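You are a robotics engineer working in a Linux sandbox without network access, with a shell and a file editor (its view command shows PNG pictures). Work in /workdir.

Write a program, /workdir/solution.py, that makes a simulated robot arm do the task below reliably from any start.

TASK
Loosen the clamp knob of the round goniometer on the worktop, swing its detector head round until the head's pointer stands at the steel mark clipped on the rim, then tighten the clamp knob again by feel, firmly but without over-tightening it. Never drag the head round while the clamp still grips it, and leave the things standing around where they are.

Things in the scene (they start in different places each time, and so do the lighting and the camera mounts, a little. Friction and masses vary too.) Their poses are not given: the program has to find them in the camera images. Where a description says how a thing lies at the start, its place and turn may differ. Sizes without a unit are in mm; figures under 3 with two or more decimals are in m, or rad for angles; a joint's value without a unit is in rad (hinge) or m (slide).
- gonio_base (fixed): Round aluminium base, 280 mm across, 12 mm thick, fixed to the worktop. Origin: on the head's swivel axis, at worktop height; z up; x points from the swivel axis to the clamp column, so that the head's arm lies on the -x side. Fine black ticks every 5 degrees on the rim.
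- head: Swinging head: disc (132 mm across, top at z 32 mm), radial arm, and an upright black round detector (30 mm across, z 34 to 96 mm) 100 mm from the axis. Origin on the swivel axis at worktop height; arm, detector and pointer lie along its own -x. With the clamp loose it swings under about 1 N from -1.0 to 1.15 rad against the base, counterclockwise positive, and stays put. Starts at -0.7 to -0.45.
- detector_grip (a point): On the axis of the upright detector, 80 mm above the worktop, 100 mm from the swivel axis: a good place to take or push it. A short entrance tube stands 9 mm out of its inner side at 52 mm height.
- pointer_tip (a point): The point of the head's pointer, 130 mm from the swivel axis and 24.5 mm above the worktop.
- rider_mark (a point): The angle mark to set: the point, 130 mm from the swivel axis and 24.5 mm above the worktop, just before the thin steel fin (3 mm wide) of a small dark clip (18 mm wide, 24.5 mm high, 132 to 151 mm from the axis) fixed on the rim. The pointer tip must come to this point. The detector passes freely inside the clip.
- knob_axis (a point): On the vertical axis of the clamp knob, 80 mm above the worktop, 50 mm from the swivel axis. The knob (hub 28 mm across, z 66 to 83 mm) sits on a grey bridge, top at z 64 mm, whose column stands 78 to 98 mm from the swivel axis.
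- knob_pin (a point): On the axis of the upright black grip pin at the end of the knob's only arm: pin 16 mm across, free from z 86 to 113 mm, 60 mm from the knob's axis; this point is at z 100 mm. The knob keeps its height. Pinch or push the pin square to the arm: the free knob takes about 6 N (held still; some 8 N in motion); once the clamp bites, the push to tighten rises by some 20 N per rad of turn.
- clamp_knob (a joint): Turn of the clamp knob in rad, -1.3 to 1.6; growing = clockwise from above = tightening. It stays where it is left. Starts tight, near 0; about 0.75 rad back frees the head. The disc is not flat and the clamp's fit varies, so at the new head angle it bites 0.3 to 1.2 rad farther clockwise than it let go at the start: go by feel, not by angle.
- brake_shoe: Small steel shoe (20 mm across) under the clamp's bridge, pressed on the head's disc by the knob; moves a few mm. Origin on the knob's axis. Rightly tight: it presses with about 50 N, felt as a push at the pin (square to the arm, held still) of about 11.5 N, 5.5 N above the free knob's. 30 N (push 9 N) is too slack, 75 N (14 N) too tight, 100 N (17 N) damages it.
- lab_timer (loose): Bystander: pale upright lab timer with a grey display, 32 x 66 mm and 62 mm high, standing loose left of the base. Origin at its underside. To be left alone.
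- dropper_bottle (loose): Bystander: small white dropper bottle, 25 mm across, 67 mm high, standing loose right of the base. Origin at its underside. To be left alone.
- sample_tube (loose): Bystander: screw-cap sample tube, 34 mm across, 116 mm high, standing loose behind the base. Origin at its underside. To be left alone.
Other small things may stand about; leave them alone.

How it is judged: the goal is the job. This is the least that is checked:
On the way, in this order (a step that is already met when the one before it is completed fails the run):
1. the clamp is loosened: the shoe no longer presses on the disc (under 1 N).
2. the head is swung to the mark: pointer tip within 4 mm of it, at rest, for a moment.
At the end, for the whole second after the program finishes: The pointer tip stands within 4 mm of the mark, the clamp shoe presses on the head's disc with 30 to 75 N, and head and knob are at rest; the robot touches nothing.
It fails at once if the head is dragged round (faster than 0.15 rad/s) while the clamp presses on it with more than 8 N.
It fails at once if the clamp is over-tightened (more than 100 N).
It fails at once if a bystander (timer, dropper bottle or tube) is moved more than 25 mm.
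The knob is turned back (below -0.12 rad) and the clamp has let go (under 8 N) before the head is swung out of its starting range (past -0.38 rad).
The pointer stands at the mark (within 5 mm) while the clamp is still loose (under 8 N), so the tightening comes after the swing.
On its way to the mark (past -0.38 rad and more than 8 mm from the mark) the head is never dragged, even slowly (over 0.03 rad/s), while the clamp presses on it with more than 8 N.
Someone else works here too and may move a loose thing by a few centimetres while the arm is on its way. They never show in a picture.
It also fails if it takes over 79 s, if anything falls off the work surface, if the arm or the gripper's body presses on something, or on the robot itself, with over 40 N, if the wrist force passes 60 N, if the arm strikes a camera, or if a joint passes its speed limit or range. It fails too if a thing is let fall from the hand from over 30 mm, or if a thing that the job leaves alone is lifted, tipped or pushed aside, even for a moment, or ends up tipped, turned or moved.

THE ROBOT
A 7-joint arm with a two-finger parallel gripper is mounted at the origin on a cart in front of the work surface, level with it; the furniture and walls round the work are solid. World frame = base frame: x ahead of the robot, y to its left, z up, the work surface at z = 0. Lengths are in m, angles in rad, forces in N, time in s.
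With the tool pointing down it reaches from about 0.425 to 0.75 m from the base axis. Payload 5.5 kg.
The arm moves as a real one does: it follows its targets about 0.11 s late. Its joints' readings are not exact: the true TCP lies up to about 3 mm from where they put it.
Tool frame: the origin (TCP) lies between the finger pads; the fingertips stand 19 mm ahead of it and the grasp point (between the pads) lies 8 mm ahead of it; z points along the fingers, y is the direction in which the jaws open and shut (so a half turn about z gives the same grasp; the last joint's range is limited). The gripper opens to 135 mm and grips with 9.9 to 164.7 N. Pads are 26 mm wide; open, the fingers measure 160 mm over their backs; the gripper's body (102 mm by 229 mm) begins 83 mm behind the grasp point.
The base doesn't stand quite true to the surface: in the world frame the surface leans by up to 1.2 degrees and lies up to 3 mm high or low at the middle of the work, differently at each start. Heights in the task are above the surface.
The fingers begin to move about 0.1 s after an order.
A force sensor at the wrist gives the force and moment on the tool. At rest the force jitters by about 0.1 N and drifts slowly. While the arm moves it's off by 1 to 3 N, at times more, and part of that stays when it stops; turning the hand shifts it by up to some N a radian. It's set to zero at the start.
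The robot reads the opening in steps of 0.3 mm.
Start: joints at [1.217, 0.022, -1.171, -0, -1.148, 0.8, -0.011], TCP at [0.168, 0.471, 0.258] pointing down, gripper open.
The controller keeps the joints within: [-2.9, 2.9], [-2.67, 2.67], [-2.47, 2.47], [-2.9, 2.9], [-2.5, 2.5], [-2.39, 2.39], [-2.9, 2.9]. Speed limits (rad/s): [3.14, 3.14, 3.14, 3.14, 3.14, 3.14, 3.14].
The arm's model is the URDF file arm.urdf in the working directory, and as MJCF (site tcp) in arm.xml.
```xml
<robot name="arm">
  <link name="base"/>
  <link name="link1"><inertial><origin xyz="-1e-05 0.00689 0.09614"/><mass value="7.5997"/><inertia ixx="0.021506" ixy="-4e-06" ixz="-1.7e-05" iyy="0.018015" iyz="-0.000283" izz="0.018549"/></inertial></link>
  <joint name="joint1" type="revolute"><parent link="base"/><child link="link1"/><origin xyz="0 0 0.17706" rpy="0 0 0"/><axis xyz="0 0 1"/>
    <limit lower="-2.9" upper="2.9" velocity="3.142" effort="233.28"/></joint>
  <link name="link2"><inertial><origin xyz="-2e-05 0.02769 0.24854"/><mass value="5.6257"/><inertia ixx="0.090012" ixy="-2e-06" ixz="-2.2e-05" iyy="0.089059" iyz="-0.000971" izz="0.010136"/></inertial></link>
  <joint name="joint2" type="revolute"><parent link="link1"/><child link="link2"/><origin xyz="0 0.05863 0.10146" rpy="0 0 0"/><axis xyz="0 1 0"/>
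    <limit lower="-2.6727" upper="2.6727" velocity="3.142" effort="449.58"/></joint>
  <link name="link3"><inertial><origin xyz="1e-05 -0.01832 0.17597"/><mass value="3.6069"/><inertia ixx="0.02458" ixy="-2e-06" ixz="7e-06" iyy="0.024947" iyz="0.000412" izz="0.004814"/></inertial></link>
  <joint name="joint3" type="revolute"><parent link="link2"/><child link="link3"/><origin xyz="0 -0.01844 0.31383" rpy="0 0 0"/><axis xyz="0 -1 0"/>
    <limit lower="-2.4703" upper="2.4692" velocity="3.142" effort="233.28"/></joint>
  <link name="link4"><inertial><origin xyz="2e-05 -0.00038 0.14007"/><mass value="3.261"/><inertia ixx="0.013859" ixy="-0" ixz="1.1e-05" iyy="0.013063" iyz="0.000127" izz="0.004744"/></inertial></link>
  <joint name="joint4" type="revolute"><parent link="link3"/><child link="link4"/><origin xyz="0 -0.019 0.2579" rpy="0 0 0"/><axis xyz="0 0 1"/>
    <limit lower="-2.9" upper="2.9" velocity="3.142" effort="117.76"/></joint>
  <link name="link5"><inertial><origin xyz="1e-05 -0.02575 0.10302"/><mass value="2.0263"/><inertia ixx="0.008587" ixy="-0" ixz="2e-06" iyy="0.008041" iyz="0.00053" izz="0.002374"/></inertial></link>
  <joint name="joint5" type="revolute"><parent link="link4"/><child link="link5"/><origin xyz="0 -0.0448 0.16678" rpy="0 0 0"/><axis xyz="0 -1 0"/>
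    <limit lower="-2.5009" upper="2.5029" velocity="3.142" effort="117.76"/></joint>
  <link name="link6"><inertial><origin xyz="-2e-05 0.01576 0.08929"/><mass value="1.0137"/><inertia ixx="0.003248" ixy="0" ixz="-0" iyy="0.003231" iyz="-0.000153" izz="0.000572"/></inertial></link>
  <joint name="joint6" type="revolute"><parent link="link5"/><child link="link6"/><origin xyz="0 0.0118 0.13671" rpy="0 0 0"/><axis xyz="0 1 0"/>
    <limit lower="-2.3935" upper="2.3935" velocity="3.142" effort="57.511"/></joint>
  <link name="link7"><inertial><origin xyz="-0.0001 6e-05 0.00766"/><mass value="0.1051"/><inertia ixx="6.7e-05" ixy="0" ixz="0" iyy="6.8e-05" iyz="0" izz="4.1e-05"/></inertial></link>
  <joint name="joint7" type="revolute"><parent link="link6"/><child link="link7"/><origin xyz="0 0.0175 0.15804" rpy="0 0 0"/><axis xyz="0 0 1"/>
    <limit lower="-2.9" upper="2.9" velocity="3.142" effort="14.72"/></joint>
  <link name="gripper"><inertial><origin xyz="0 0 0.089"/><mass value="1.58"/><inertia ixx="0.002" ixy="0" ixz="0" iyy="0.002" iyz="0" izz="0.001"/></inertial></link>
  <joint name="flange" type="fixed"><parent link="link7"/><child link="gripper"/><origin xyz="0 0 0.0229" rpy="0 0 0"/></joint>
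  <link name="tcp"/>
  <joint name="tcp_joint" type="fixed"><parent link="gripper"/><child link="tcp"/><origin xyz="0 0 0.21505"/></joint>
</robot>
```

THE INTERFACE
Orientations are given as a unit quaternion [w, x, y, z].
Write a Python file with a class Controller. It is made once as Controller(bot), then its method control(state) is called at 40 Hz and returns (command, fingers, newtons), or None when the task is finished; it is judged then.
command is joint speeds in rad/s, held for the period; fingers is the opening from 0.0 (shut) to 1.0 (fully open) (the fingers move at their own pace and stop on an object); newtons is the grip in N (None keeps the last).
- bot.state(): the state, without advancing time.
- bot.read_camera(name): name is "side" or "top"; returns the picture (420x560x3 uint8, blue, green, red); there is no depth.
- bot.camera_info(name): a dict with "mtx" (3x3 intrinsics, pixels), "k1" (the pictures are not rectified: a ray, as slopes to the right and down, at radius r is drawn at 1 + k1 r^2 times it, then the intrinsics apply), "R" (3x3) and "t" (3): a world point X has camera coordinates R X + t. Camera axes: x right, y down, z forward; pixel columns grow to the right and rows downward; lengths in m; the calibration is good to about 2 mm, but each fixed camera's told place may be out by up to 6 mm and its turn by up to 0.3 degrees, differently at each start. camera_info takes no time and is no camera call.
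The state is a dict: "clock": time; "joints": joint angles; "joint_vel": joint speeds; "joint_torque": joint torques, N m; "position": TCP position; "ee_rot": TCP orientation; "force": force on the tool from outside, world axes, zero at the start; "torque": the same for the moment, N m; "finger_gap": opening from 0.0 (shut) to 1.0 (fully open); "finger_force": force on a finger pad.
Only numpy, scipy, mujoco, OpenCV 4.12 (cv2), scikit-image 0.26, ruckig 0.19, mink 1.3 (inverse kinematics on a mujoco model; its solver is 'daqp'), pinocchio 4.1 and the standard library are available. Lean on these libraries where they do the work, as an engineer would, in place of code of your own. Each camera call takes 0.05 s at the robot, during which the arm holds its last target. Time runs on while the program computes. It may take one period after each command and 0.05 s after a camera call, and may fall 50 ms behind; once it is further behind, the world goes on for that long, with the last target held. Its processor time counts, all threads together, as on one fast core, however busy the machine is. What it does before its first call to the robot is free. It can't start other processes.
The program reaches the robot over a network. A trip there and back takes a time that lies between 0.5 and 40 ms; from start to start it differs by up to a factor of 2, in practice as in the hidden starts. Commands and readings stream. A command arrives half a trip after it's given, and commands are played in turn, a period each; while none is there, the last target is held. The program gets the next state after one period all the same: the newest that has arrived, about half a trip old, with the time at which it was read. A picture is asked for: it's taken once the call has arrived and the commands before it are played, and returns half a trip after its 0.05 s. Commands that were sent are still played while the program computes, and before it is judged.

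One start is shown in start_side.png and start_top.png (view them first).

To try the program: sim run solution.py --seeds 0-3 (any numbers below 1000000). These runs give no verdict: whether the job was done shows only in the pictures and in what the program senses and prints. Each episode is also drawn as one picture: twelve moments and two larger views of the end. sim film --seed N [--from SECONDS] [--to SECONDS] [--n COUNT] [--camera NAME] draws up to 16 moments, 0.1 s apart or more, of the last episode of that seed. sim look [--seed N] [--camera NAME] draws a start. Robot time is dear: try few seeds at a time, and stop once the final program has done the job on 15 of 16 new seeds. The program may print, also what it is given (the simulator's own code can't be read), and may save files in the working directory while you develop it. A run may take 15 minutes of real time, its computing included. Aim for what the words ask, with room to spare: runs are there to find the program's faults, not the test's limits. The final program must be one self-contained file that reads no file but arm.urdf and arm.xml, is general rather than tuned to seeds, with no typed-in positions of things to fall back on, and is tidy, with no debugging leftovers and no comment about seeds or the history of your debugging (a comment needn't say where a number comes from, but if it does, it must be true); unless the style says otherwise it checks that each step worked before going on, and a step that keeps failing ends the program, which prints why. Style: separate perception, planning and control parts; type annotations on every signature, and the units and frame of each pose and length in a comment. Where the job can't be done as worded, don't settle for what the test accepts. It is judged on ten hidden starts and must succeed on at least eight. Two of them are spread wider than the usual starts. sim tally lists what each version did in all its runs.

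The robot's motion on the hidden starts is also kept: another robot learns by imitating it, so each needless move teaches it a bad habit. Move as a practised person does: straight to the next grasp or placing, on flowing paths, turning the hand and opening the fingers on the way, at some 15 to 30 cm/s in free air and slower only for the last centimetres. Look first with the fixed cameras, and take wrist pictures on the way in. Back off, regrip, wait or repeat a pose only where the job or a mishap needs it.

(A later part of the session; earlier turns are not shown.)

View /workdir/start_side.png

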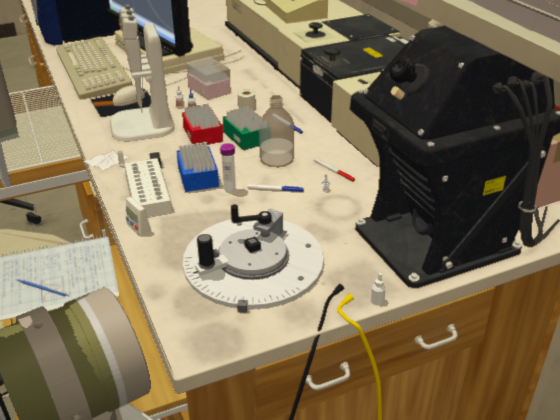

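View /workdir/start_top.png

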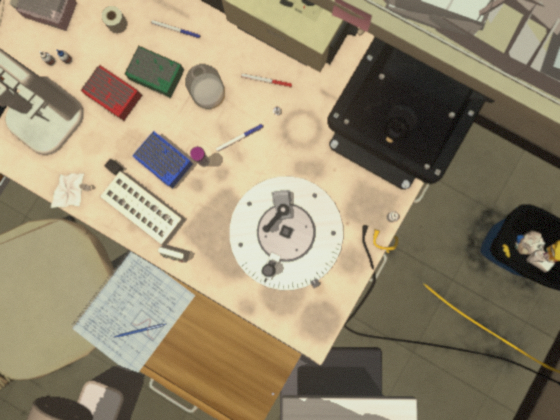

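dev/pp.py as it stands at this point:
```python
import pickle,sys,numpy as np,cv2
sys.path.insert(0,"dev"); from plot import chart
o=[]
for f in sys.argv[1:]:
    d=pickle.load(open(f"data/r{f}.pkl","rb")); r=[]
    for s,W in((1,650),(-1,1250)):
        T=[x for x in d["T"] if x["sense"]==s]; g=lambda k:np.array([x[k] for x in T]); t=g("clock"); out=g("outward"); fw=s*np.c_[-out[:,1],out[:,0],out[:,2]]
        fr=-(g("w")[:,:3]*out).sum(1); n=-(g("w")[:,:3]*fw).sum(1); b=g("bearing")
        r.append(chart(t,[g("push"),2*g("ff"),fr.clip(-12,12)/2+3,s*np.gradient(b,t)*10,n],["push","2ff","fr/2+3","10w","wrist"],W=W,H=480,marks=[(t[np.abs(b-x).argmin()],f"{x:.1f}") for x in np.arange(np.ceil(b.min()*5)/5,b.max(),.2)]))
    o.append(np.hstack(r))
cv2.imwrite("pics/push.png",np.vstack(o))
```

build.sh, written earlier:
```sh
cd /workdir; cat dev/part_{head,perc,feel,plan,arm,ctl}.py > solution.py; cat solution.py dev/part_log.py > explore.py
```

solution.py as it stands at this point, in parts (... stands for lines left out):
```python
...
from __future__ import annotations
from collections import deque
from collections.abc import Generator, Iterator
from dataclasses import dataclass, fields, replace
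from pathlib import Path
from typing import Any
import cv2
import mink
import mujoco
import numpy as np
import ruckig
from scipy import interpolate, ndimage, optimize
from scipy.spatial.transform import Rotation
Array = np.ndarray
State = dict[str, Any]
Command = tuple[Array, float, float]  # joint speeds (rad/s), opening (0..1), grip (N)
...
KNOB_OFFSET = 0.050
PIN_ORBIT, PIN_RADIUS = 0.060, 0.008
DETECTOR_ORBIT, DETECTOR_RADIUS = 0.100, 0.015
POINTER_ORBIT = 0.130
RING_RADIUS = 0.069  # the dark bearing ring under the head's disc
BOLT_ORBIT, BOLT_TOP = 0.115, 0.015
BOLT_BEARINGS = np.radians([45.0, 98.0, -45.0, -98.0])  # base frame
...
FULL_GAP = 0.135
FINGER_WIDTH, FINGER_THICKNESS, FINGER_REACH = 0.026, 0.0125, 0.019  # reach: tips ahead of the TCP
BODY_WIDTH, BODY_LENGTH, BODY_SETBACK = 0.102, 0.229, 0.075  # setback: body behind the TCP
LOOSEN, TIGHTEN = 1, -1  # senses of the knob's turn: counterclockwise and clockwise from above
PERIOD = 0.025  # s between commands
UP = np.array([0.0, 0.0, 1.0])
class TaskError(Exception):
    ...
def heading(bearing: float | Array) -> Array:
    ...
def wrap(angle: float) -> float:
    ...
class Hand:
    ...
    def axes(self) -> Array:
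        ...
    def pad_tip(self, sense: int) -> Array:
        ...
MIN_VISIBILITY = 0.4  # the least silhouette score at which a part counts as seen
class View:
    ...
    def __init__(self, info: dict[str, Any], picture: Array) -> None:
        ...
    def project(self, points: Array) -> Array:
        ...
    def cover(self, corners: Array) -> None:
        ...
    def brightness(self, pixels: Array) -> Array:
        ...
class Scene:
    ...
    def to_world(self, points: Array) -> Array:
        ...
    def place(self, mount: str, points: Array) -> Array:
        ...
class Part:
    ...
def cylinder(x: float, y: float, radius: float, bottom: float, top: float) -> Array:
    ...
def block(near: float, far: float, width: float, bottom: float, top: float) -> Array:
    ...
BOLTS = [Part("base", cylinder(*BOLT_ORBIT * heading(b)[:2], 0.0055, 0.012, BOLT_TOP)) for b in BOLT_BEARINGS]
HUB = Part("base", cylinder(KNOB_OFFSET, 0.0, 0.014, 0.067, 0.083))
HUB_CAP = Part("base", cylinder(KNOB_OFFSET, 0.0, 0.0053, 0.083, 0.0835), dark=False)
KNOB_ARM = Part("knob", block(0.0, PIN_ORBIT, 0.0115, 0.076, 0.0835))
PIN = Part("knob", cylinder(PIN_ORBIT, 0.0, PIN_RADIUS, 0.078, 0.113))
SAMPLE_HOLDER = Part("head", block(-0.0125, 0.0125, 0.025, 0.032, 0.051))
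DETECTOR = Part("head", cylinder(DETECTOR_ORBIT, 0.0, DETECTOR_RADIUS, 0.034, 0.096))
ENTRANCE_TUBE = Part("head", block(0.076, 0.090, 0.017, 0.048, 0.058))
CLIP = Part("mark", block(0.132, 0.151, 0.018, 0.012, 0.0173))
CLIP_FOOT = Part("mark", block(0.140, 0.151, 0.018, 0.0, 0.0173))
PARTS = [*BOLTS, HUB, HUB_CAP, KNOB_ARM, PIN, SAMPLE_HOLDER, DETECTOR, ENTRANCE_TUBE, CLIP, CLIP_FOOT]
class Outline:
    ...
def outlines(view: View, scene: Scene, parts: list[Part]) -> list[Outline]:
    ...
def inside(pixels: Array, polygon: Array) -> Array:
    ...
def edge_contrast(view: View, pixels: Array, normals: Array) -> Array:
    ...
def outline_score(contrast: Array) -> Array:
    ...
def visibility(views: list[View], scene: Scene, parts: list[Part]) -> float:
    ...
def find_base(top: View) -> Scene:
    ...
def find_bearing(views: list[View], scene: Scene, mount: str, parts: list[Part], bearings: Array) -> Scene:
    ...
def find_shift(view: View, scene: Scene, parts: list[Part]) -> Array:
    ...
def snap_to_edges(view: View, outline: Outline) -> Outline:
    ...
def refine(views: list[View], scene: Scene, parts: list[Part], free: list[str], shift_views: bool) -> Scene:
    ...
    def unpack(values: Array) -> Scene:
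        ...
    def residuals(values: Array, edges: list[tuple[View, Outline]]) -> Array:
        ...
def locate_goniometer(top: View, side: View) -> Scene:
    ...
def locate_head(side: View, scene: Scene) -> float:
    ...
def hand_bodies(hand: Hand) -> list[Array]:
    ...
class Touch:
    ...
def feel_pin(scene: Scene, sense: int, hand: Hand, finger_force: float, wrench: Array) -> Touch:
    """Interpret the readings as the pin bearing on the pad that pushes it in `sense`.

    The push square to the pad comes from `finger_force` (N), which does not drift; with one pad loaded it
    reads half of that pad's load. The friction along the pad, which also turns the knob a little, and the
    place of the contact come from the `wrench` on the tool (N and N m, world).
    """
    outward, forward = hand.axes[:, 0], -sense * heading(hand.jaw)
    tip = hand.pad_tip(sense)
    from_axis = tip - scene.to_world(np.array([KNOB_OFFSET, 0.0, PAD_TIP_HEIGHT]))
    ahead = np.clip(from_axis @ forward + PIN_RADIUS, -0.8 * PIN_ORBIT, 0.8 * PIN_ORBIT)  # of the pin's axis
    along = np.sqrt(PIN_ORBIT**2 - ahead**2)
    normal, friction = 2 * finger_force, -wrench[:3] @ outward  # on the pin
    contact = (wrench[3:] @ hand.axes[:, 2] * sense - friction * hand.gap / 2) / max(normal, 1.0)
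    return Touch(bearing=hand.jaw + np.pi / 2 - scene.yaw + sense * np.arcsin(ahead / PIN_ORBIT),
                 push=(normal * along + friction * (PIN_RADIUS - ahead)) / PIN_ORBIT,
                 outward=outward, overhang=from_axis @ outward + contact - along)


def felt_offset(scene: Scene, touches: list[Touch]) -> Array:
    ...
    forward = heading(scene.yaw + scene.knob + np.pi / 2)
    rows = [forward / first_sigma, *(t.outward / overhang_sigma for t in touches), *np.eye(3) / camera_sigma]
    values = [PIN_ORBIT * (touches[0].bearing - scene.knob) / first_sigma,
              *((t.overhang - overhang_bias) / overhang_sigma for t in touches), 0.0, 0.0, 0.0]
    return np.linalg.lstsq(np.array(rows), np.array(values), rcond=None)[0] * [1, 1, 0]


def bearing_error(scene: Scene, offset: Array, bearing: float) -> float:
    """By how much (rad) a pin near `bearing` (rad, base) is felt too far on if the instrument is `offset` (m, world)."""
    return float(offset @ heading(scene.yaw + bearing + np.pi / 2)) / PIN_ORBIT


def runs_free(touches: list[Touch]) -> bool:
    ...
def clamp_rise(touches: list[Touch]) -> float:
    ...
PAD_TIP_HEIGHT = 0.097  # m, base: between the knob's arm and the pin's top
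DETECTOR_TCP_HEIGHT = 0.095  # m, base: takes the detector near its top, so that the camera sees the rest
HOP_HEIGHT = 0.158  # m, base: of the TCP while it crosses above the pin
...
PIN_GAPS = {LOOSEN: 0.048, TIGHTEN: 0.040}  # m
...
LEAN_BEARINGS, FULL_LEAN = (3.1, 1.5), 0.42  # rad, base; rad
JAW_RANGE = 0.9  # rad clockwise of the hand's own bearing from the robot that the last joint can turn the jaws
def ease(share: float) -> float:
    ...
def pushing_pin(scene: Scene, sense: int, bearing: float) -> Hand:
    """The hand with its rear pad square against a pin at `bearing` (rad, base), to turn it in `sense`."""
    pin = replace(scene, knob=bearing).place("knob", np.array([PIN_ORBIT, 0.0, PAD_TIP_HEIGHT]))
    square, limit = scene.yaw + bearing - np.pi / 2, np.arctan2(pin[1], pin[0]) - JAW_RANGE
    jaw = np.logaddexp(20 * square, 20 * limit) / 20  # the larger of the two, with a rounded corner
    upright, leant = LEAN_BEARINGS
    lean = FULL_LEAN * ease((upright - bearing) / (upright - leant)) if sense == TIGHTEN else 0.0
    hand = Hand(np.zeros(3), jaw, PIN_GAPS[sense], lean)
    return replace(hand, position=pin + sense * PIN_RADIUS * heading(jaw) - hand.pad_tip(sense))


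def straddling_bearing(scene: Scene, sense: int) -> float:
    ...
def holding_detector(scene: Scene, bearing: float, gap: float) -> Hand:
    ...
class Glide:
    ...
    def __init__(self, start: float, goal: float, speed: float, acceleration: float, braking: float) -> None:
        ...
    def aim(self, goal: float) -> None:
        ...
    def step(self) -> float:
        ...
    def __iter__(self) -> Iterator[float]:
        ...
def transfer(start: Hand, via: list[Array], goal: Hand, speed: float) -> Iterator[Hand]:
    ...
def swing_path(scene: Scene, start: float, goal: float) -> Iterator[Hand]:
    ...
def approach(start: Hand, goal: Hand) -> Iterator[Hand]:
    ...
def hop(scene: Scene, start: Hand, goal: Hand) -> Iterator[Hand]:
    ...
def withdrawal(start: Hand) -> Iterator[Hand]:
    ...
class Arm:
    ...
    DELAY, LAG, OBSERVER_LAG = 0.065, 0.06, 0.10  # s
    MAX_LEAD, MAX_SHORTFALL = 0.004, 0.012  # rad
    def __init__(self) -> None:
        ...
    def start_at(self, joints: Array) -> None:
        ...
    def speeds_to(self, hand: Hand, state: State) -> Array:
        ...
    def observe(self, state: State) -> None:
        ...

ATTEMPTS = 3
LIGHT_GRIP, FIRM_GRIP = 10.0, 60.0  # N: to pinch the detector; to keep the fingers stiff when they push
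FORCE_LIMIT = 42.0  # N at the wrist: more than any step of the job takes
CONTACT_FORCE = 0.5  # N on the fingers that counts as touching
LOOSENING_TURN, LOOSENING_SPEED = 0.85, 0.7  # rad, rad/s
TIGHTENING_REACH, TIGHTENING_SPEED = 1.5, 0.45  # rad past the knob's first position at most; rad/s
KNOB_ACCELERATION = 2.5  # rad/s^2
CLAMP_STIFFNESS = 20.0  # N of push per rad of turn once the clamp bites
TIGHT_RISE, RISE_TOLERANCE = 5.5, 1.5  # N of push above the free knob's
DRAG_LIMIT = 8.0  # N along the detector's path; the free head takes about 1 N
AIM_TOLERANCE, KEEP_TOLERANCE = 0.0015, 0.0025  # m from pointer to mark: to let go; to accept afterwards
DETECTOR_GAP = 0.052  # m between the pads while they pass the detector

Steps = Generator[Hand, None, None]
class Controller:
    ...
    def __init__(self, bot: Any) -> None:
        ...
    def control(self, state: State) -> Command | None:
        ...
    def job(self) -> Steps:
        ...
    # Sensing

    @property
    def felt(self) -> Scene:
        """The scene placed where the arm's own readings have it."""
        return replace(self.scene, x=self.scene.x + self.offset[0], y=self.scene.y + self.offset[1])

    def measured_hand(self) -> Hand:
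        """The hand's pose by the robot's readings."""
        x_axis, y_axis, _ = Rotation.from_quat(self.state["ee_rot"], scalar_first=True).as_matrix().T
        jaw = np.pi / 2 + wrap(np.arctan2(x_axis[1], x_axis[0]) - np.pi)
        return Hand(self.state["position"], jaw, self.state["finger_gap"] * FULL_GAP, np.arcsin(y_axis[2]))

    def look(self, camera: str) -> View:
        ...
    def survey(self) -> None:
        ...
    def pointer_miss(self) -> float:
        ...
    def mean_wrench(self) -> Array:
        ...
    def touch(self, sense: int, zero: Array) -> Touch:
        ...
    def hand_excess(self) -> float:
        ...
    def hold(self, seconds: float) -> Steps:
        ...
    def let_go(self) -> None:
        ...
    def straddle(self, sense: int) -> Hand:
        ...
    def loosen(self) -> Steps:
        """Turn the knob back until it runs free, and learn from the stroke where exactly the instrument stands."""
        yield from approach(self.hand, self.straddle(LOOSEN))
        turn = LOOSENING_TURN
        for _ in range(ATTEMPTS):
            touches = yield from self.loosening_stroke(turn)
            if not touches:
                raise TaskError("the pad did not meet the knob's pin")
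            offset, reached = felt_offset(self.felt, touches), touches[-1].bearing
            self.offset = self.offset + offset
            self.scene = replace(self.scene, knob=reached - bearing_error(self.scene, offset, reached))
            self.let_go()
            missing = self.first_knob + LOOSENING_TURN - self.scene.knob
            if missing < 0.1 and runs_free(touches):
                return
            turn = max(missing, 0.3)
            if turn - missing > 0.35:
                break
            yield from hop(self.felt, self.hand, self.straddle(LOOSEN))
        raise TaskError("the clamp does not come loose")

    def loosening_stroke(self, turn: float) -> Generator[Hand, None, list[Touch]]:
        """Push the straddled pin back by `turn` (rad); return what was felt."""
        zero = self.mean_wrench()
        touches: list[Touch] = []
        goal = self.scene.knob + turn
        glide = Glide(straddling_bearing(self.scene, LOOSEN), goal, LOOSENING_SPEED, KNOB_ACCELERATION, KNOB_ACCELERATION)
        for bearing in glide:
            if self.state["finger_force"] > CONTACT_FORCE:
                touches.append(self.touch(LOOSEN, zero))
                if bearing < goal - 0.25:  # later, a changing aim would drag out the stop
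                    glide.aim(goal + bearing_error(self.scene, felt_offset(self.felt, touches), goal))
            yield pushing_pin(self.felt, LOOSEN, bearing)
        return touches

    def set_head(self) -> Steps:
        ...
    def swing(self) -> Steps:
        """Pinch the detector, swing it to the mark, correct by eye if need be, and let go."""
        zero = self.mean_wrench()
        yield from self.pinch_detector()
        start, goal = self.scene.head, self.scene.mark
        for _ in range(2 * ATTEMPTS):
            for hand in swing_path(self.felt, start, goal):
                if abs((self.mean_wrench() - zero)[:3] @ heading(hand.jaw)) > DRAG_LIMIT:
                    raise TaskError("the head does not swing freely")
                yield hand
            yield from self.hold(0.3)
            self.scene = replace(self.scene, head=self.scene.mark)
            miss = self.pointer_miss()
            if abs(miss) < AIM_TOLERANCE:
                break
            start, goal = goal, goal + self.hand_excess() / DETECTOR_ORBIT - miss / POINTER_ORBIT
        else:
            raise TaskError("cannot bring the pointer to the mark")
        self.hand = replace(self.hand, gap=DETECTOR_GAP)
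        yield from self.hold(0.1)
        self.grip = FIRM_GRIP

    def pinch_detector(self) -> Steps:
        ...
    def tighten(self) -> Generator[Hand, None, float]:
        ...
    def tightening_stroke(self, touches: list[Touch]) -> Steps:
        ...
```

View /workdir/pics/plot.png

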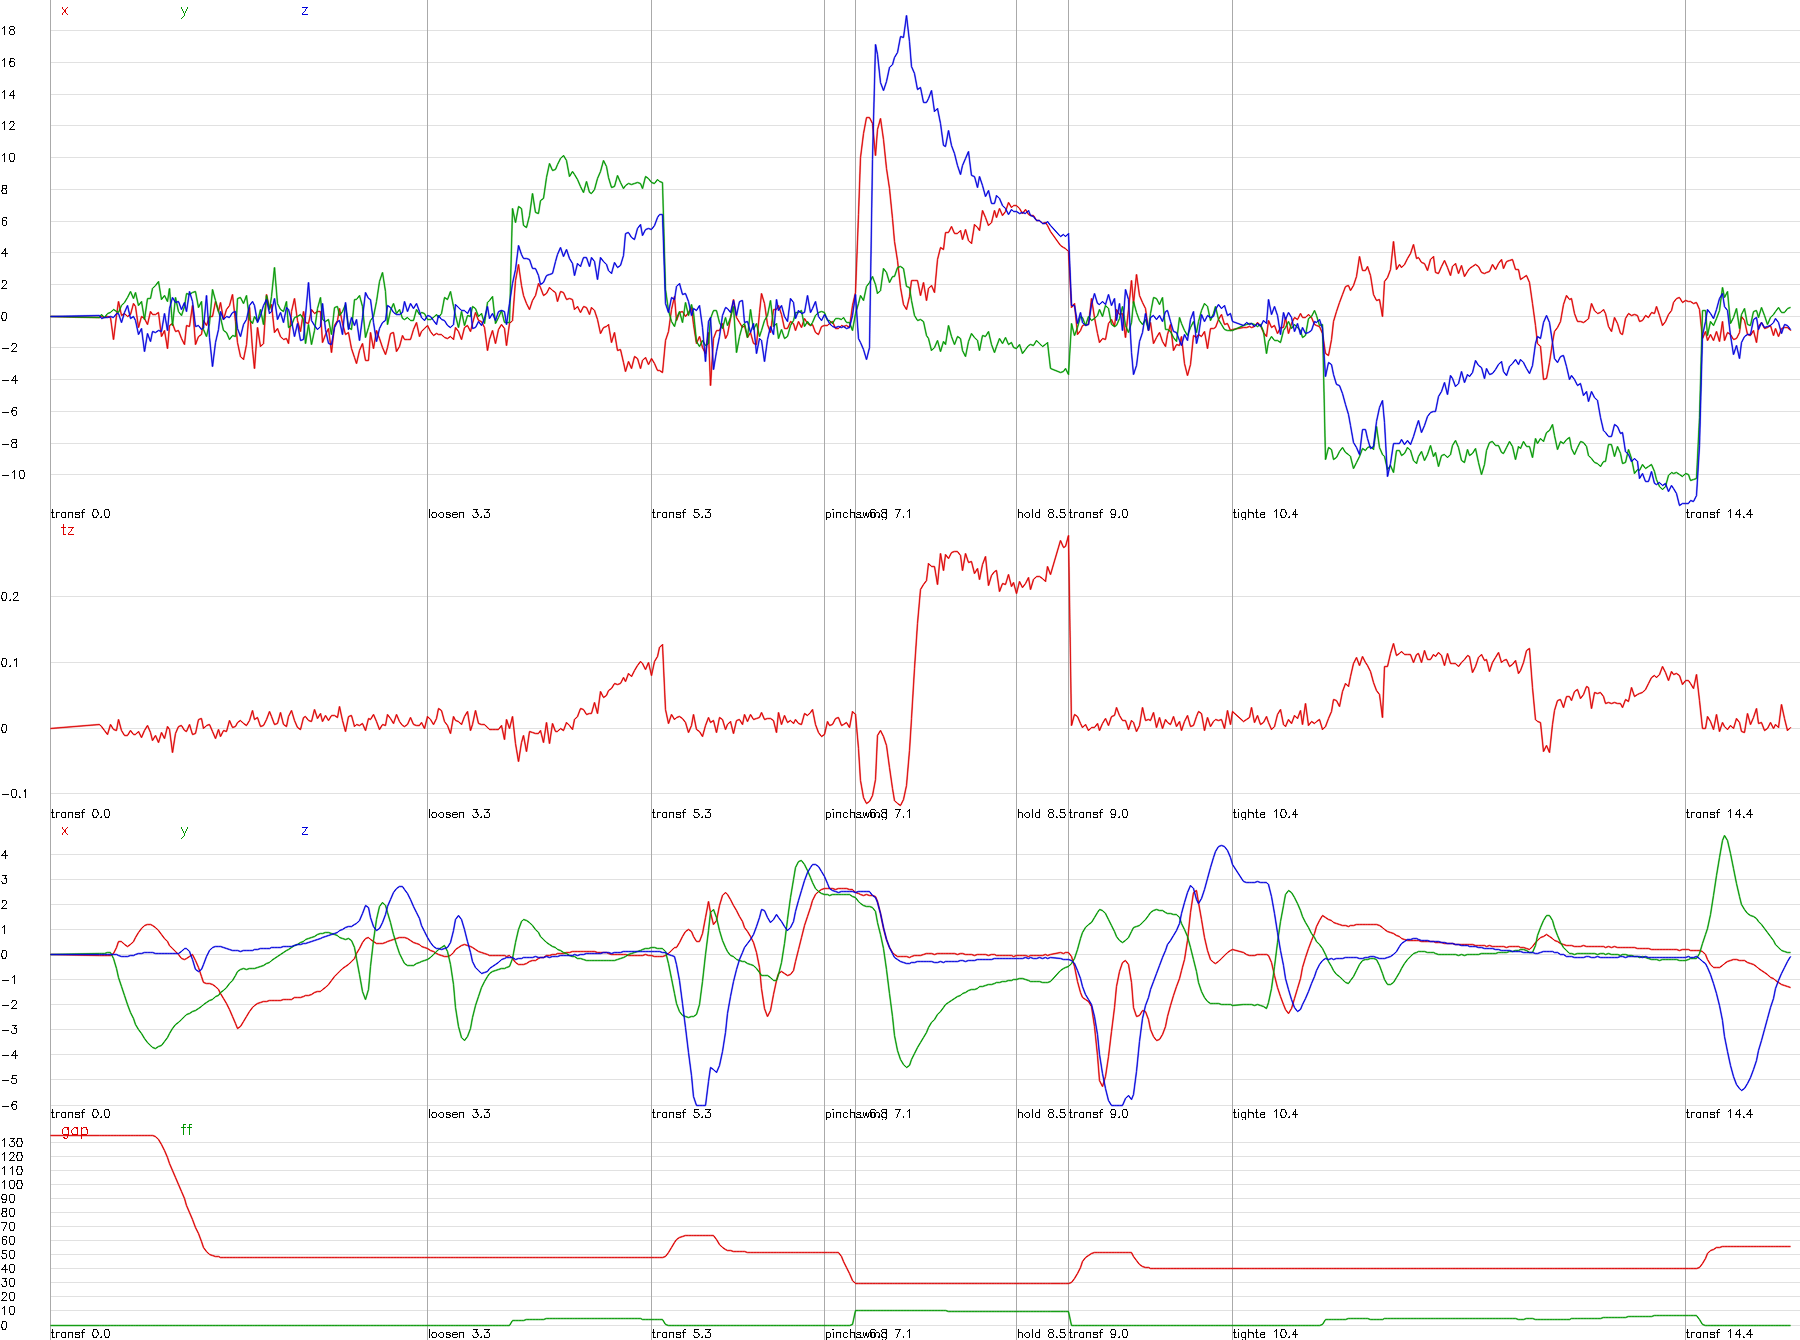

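```bash
cd /workdir; python3 dev/bias.py 116353 166780 146212 135075 2>&1 | head -4; python3 - <<'E'
def sub(f,*prs):
    p=open(f).read()
    for a,b in prs:
        assert a in p,(f,a); p=p.replace(a,b)
    open(f,"w").write(p)
sub("dev/part_feel.py",('''    """By how much (rad) a pin near `bearing` (rad, base) is felt too far on if the instrument is `offset` (m, world)."""''','''    """By how much (rad) an `offset` (m, world) of the instrument inflates a pin's felt `bearing` (rad, base)."""'''),
('''def bearing_error''','''def held_offset(scene: Scene, tcp: Array, first_knob: float) -> Array:
    """How far (m, world) the instrument is from where the scene has it, by the `tcp` (m, world) on its detector.

    The first touch of the pin, at bearing `first_knob` (rad, base), has fixed the place across the knob's arm,
    so the remaining error lies along that arm.
    """
    along_arm, across_jaws = heading(scene.yaw + first_knob), heading(scene.yaw + scene.head + np.pi / 2)
    detector = scene.place("head", np.array([DETECTOR_ORBIT, 0.0, tcp[2]]))
    leverage = along_arm @ across_jaws
    return along_arm * ((tcp - detector) @ across_jaws) * leverage / (leverage**2 + 0.1)


def bearing_error'''),("PAD_TIP_HEIGHT]))","tip[2]]))"),
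("  # of the pin's axis\n","\n"),("    ahead = np.clip","    # The pin's axis from the knob's: `ahead` square to the pad and `along` it (m).\n    ahead = np.clip"),
("  # on the pin\n","  # N, on the pin\n"),("/ max(normal, 1.0)\n","/ max(normal, 1.0)  # m outward\n"))
sub("dev/part_ctl.py",('''            offset, reached = felt_offset(self.felt, touches), touches[-1].bearing
            self.offset = self.offset + offset
            self.scene = replace(self.scene, knob=reached - bearing_error(self.scene, offset, reached))
''','''            self.correct_place(felt_offset(self.felt, touches), touches[-1].bearing)
'''),('''    def measured_hand''','''    def correct_place(self, offset: Array, knob: float) -> None:
        """Move the felt scene by `offset` (m, world), leaving the pin where it was felt: at `knob` (rad, base)."""
        self.offset = self.offset + offset
        self.scene = replace(self.scene, knob=knob - bearing_error(self.scene, offset, knob))

    def measured_hand'''),('''        self.hand = replace(self.hand, gap=DETECTOR_GAP)
''','''        self.correct_place(held_offset(self.felt, self.state["position"], self.first_knob), self.scene.knob)
        self.hand = replace(self.hand, gap=DETECTOR_GAP)
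'''),("KNOB_ACCELERATION = 2.5  # rad/s^2","KNOB_RAMP = 2.5  # rad/s^2, speeding up and braking"),("KNOB_ACCELERATION","KNOB_RAMP"),
('''            turn = max(missing, 0.3)
            if turn - missing > 0.35:
                break
''','''            if missing < -0.1:  # another stroke would run the knob into its stop
                break
            turn = max(missing, 0.25)
'''),("        turn = LOOSENING_TURN\n","        turn = LOOSENING_TURN  # rad\n"))
E
bash dev/build.sh; awk 'length>120{print FILENAME": "FNR": "length}' solution.py; sim run explore.py --seeds 109-109; python3 dev/pp.py 135075
python3 - <<'E'
import ast
t=ast.parse(open("/workdir/solution.py").read())
for n in ast.walk(t):
    if isinstance(n,ast.FunctionDef) and (n.returns is None or any(a.annotation is None and a.arg!="self" for a in n.args.args)): print("unannotated",n.name)
src=open("/workdir/solution.py").read(); import re
for w in set(re.findall(r"\b[A-Z][A-Z_]{2,}\b|(?<=def )\w+",src)):
    if len(re.findall(r"\b"+w+r"\b",src))==1: print("once:",w)
E
```

View /workdir/pics/push.png

```text
116353 first 1.0 true -3.3 pred -3.4 sens 0.85 -0.79 e2 [-4.   3.2] over resid [-1.3 -0.5  0.  -1.7] fr [-2.2 -1.9 -0.4  2.1] 2nd 4.2
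166780 first 3.3 true -0.3 pred -1.6 sens 0.79 -0.91 e2 [-3.9  0.1] over resid [ 1.   0.7 -1.4  0.2] fr [ -3.6  -8.2 -11.2 -10.9] 2nd 3.7
146212 first 2.2 true -4.3 pred -6.0 sens 0.53 -1.03 e2 [-4.4  2.9] over resid [ 1.4  1.4 -0.6 -0.2] fr [-2.8 -4.5 -3.6 -3. ] 2nd 5.3
135075 first 0.0 true -1.5 pred -7.3 sens 0.66 -0.95 e2 [-1.1  1.2] over resid [6.8 2.5 6.1 3.6] fr [-1.8 -1.  -0.8  2.1] 2nd 5.4
seed 109: ran (17.92 s, 0.36 s of it while the program computed)
  peaks (forces smoothed over 0.04 s; joint_speed as a share of its limit): {'wrist_N': 20.47, 'joint_speed': 0.5}
  printed:
      vis 0.97 n 39 t=8.98 miss -7.04 excess 0.45
      vis 0.96 n 41 t=9.93 miss 0.31 excess 0.46
      vis 0.95 n 93 t=11.56 miss 0.20 excess -0.08
      vis 0.94 n 93 t=16.50 miss 0.14 excess -0.68
    Done: pointer 0.1 mm from the mark, push 5.0 N above the free knob's.
    log 135075 offset [-1.4  1.5  0. ] base [0.563 0.226 0.043 0.305]
seed 109 drawn, picture: /workdir/pics/film_67_109.png
1 run
once: control
once: __iter__
once: TM_CCOEFF_NORMED
```

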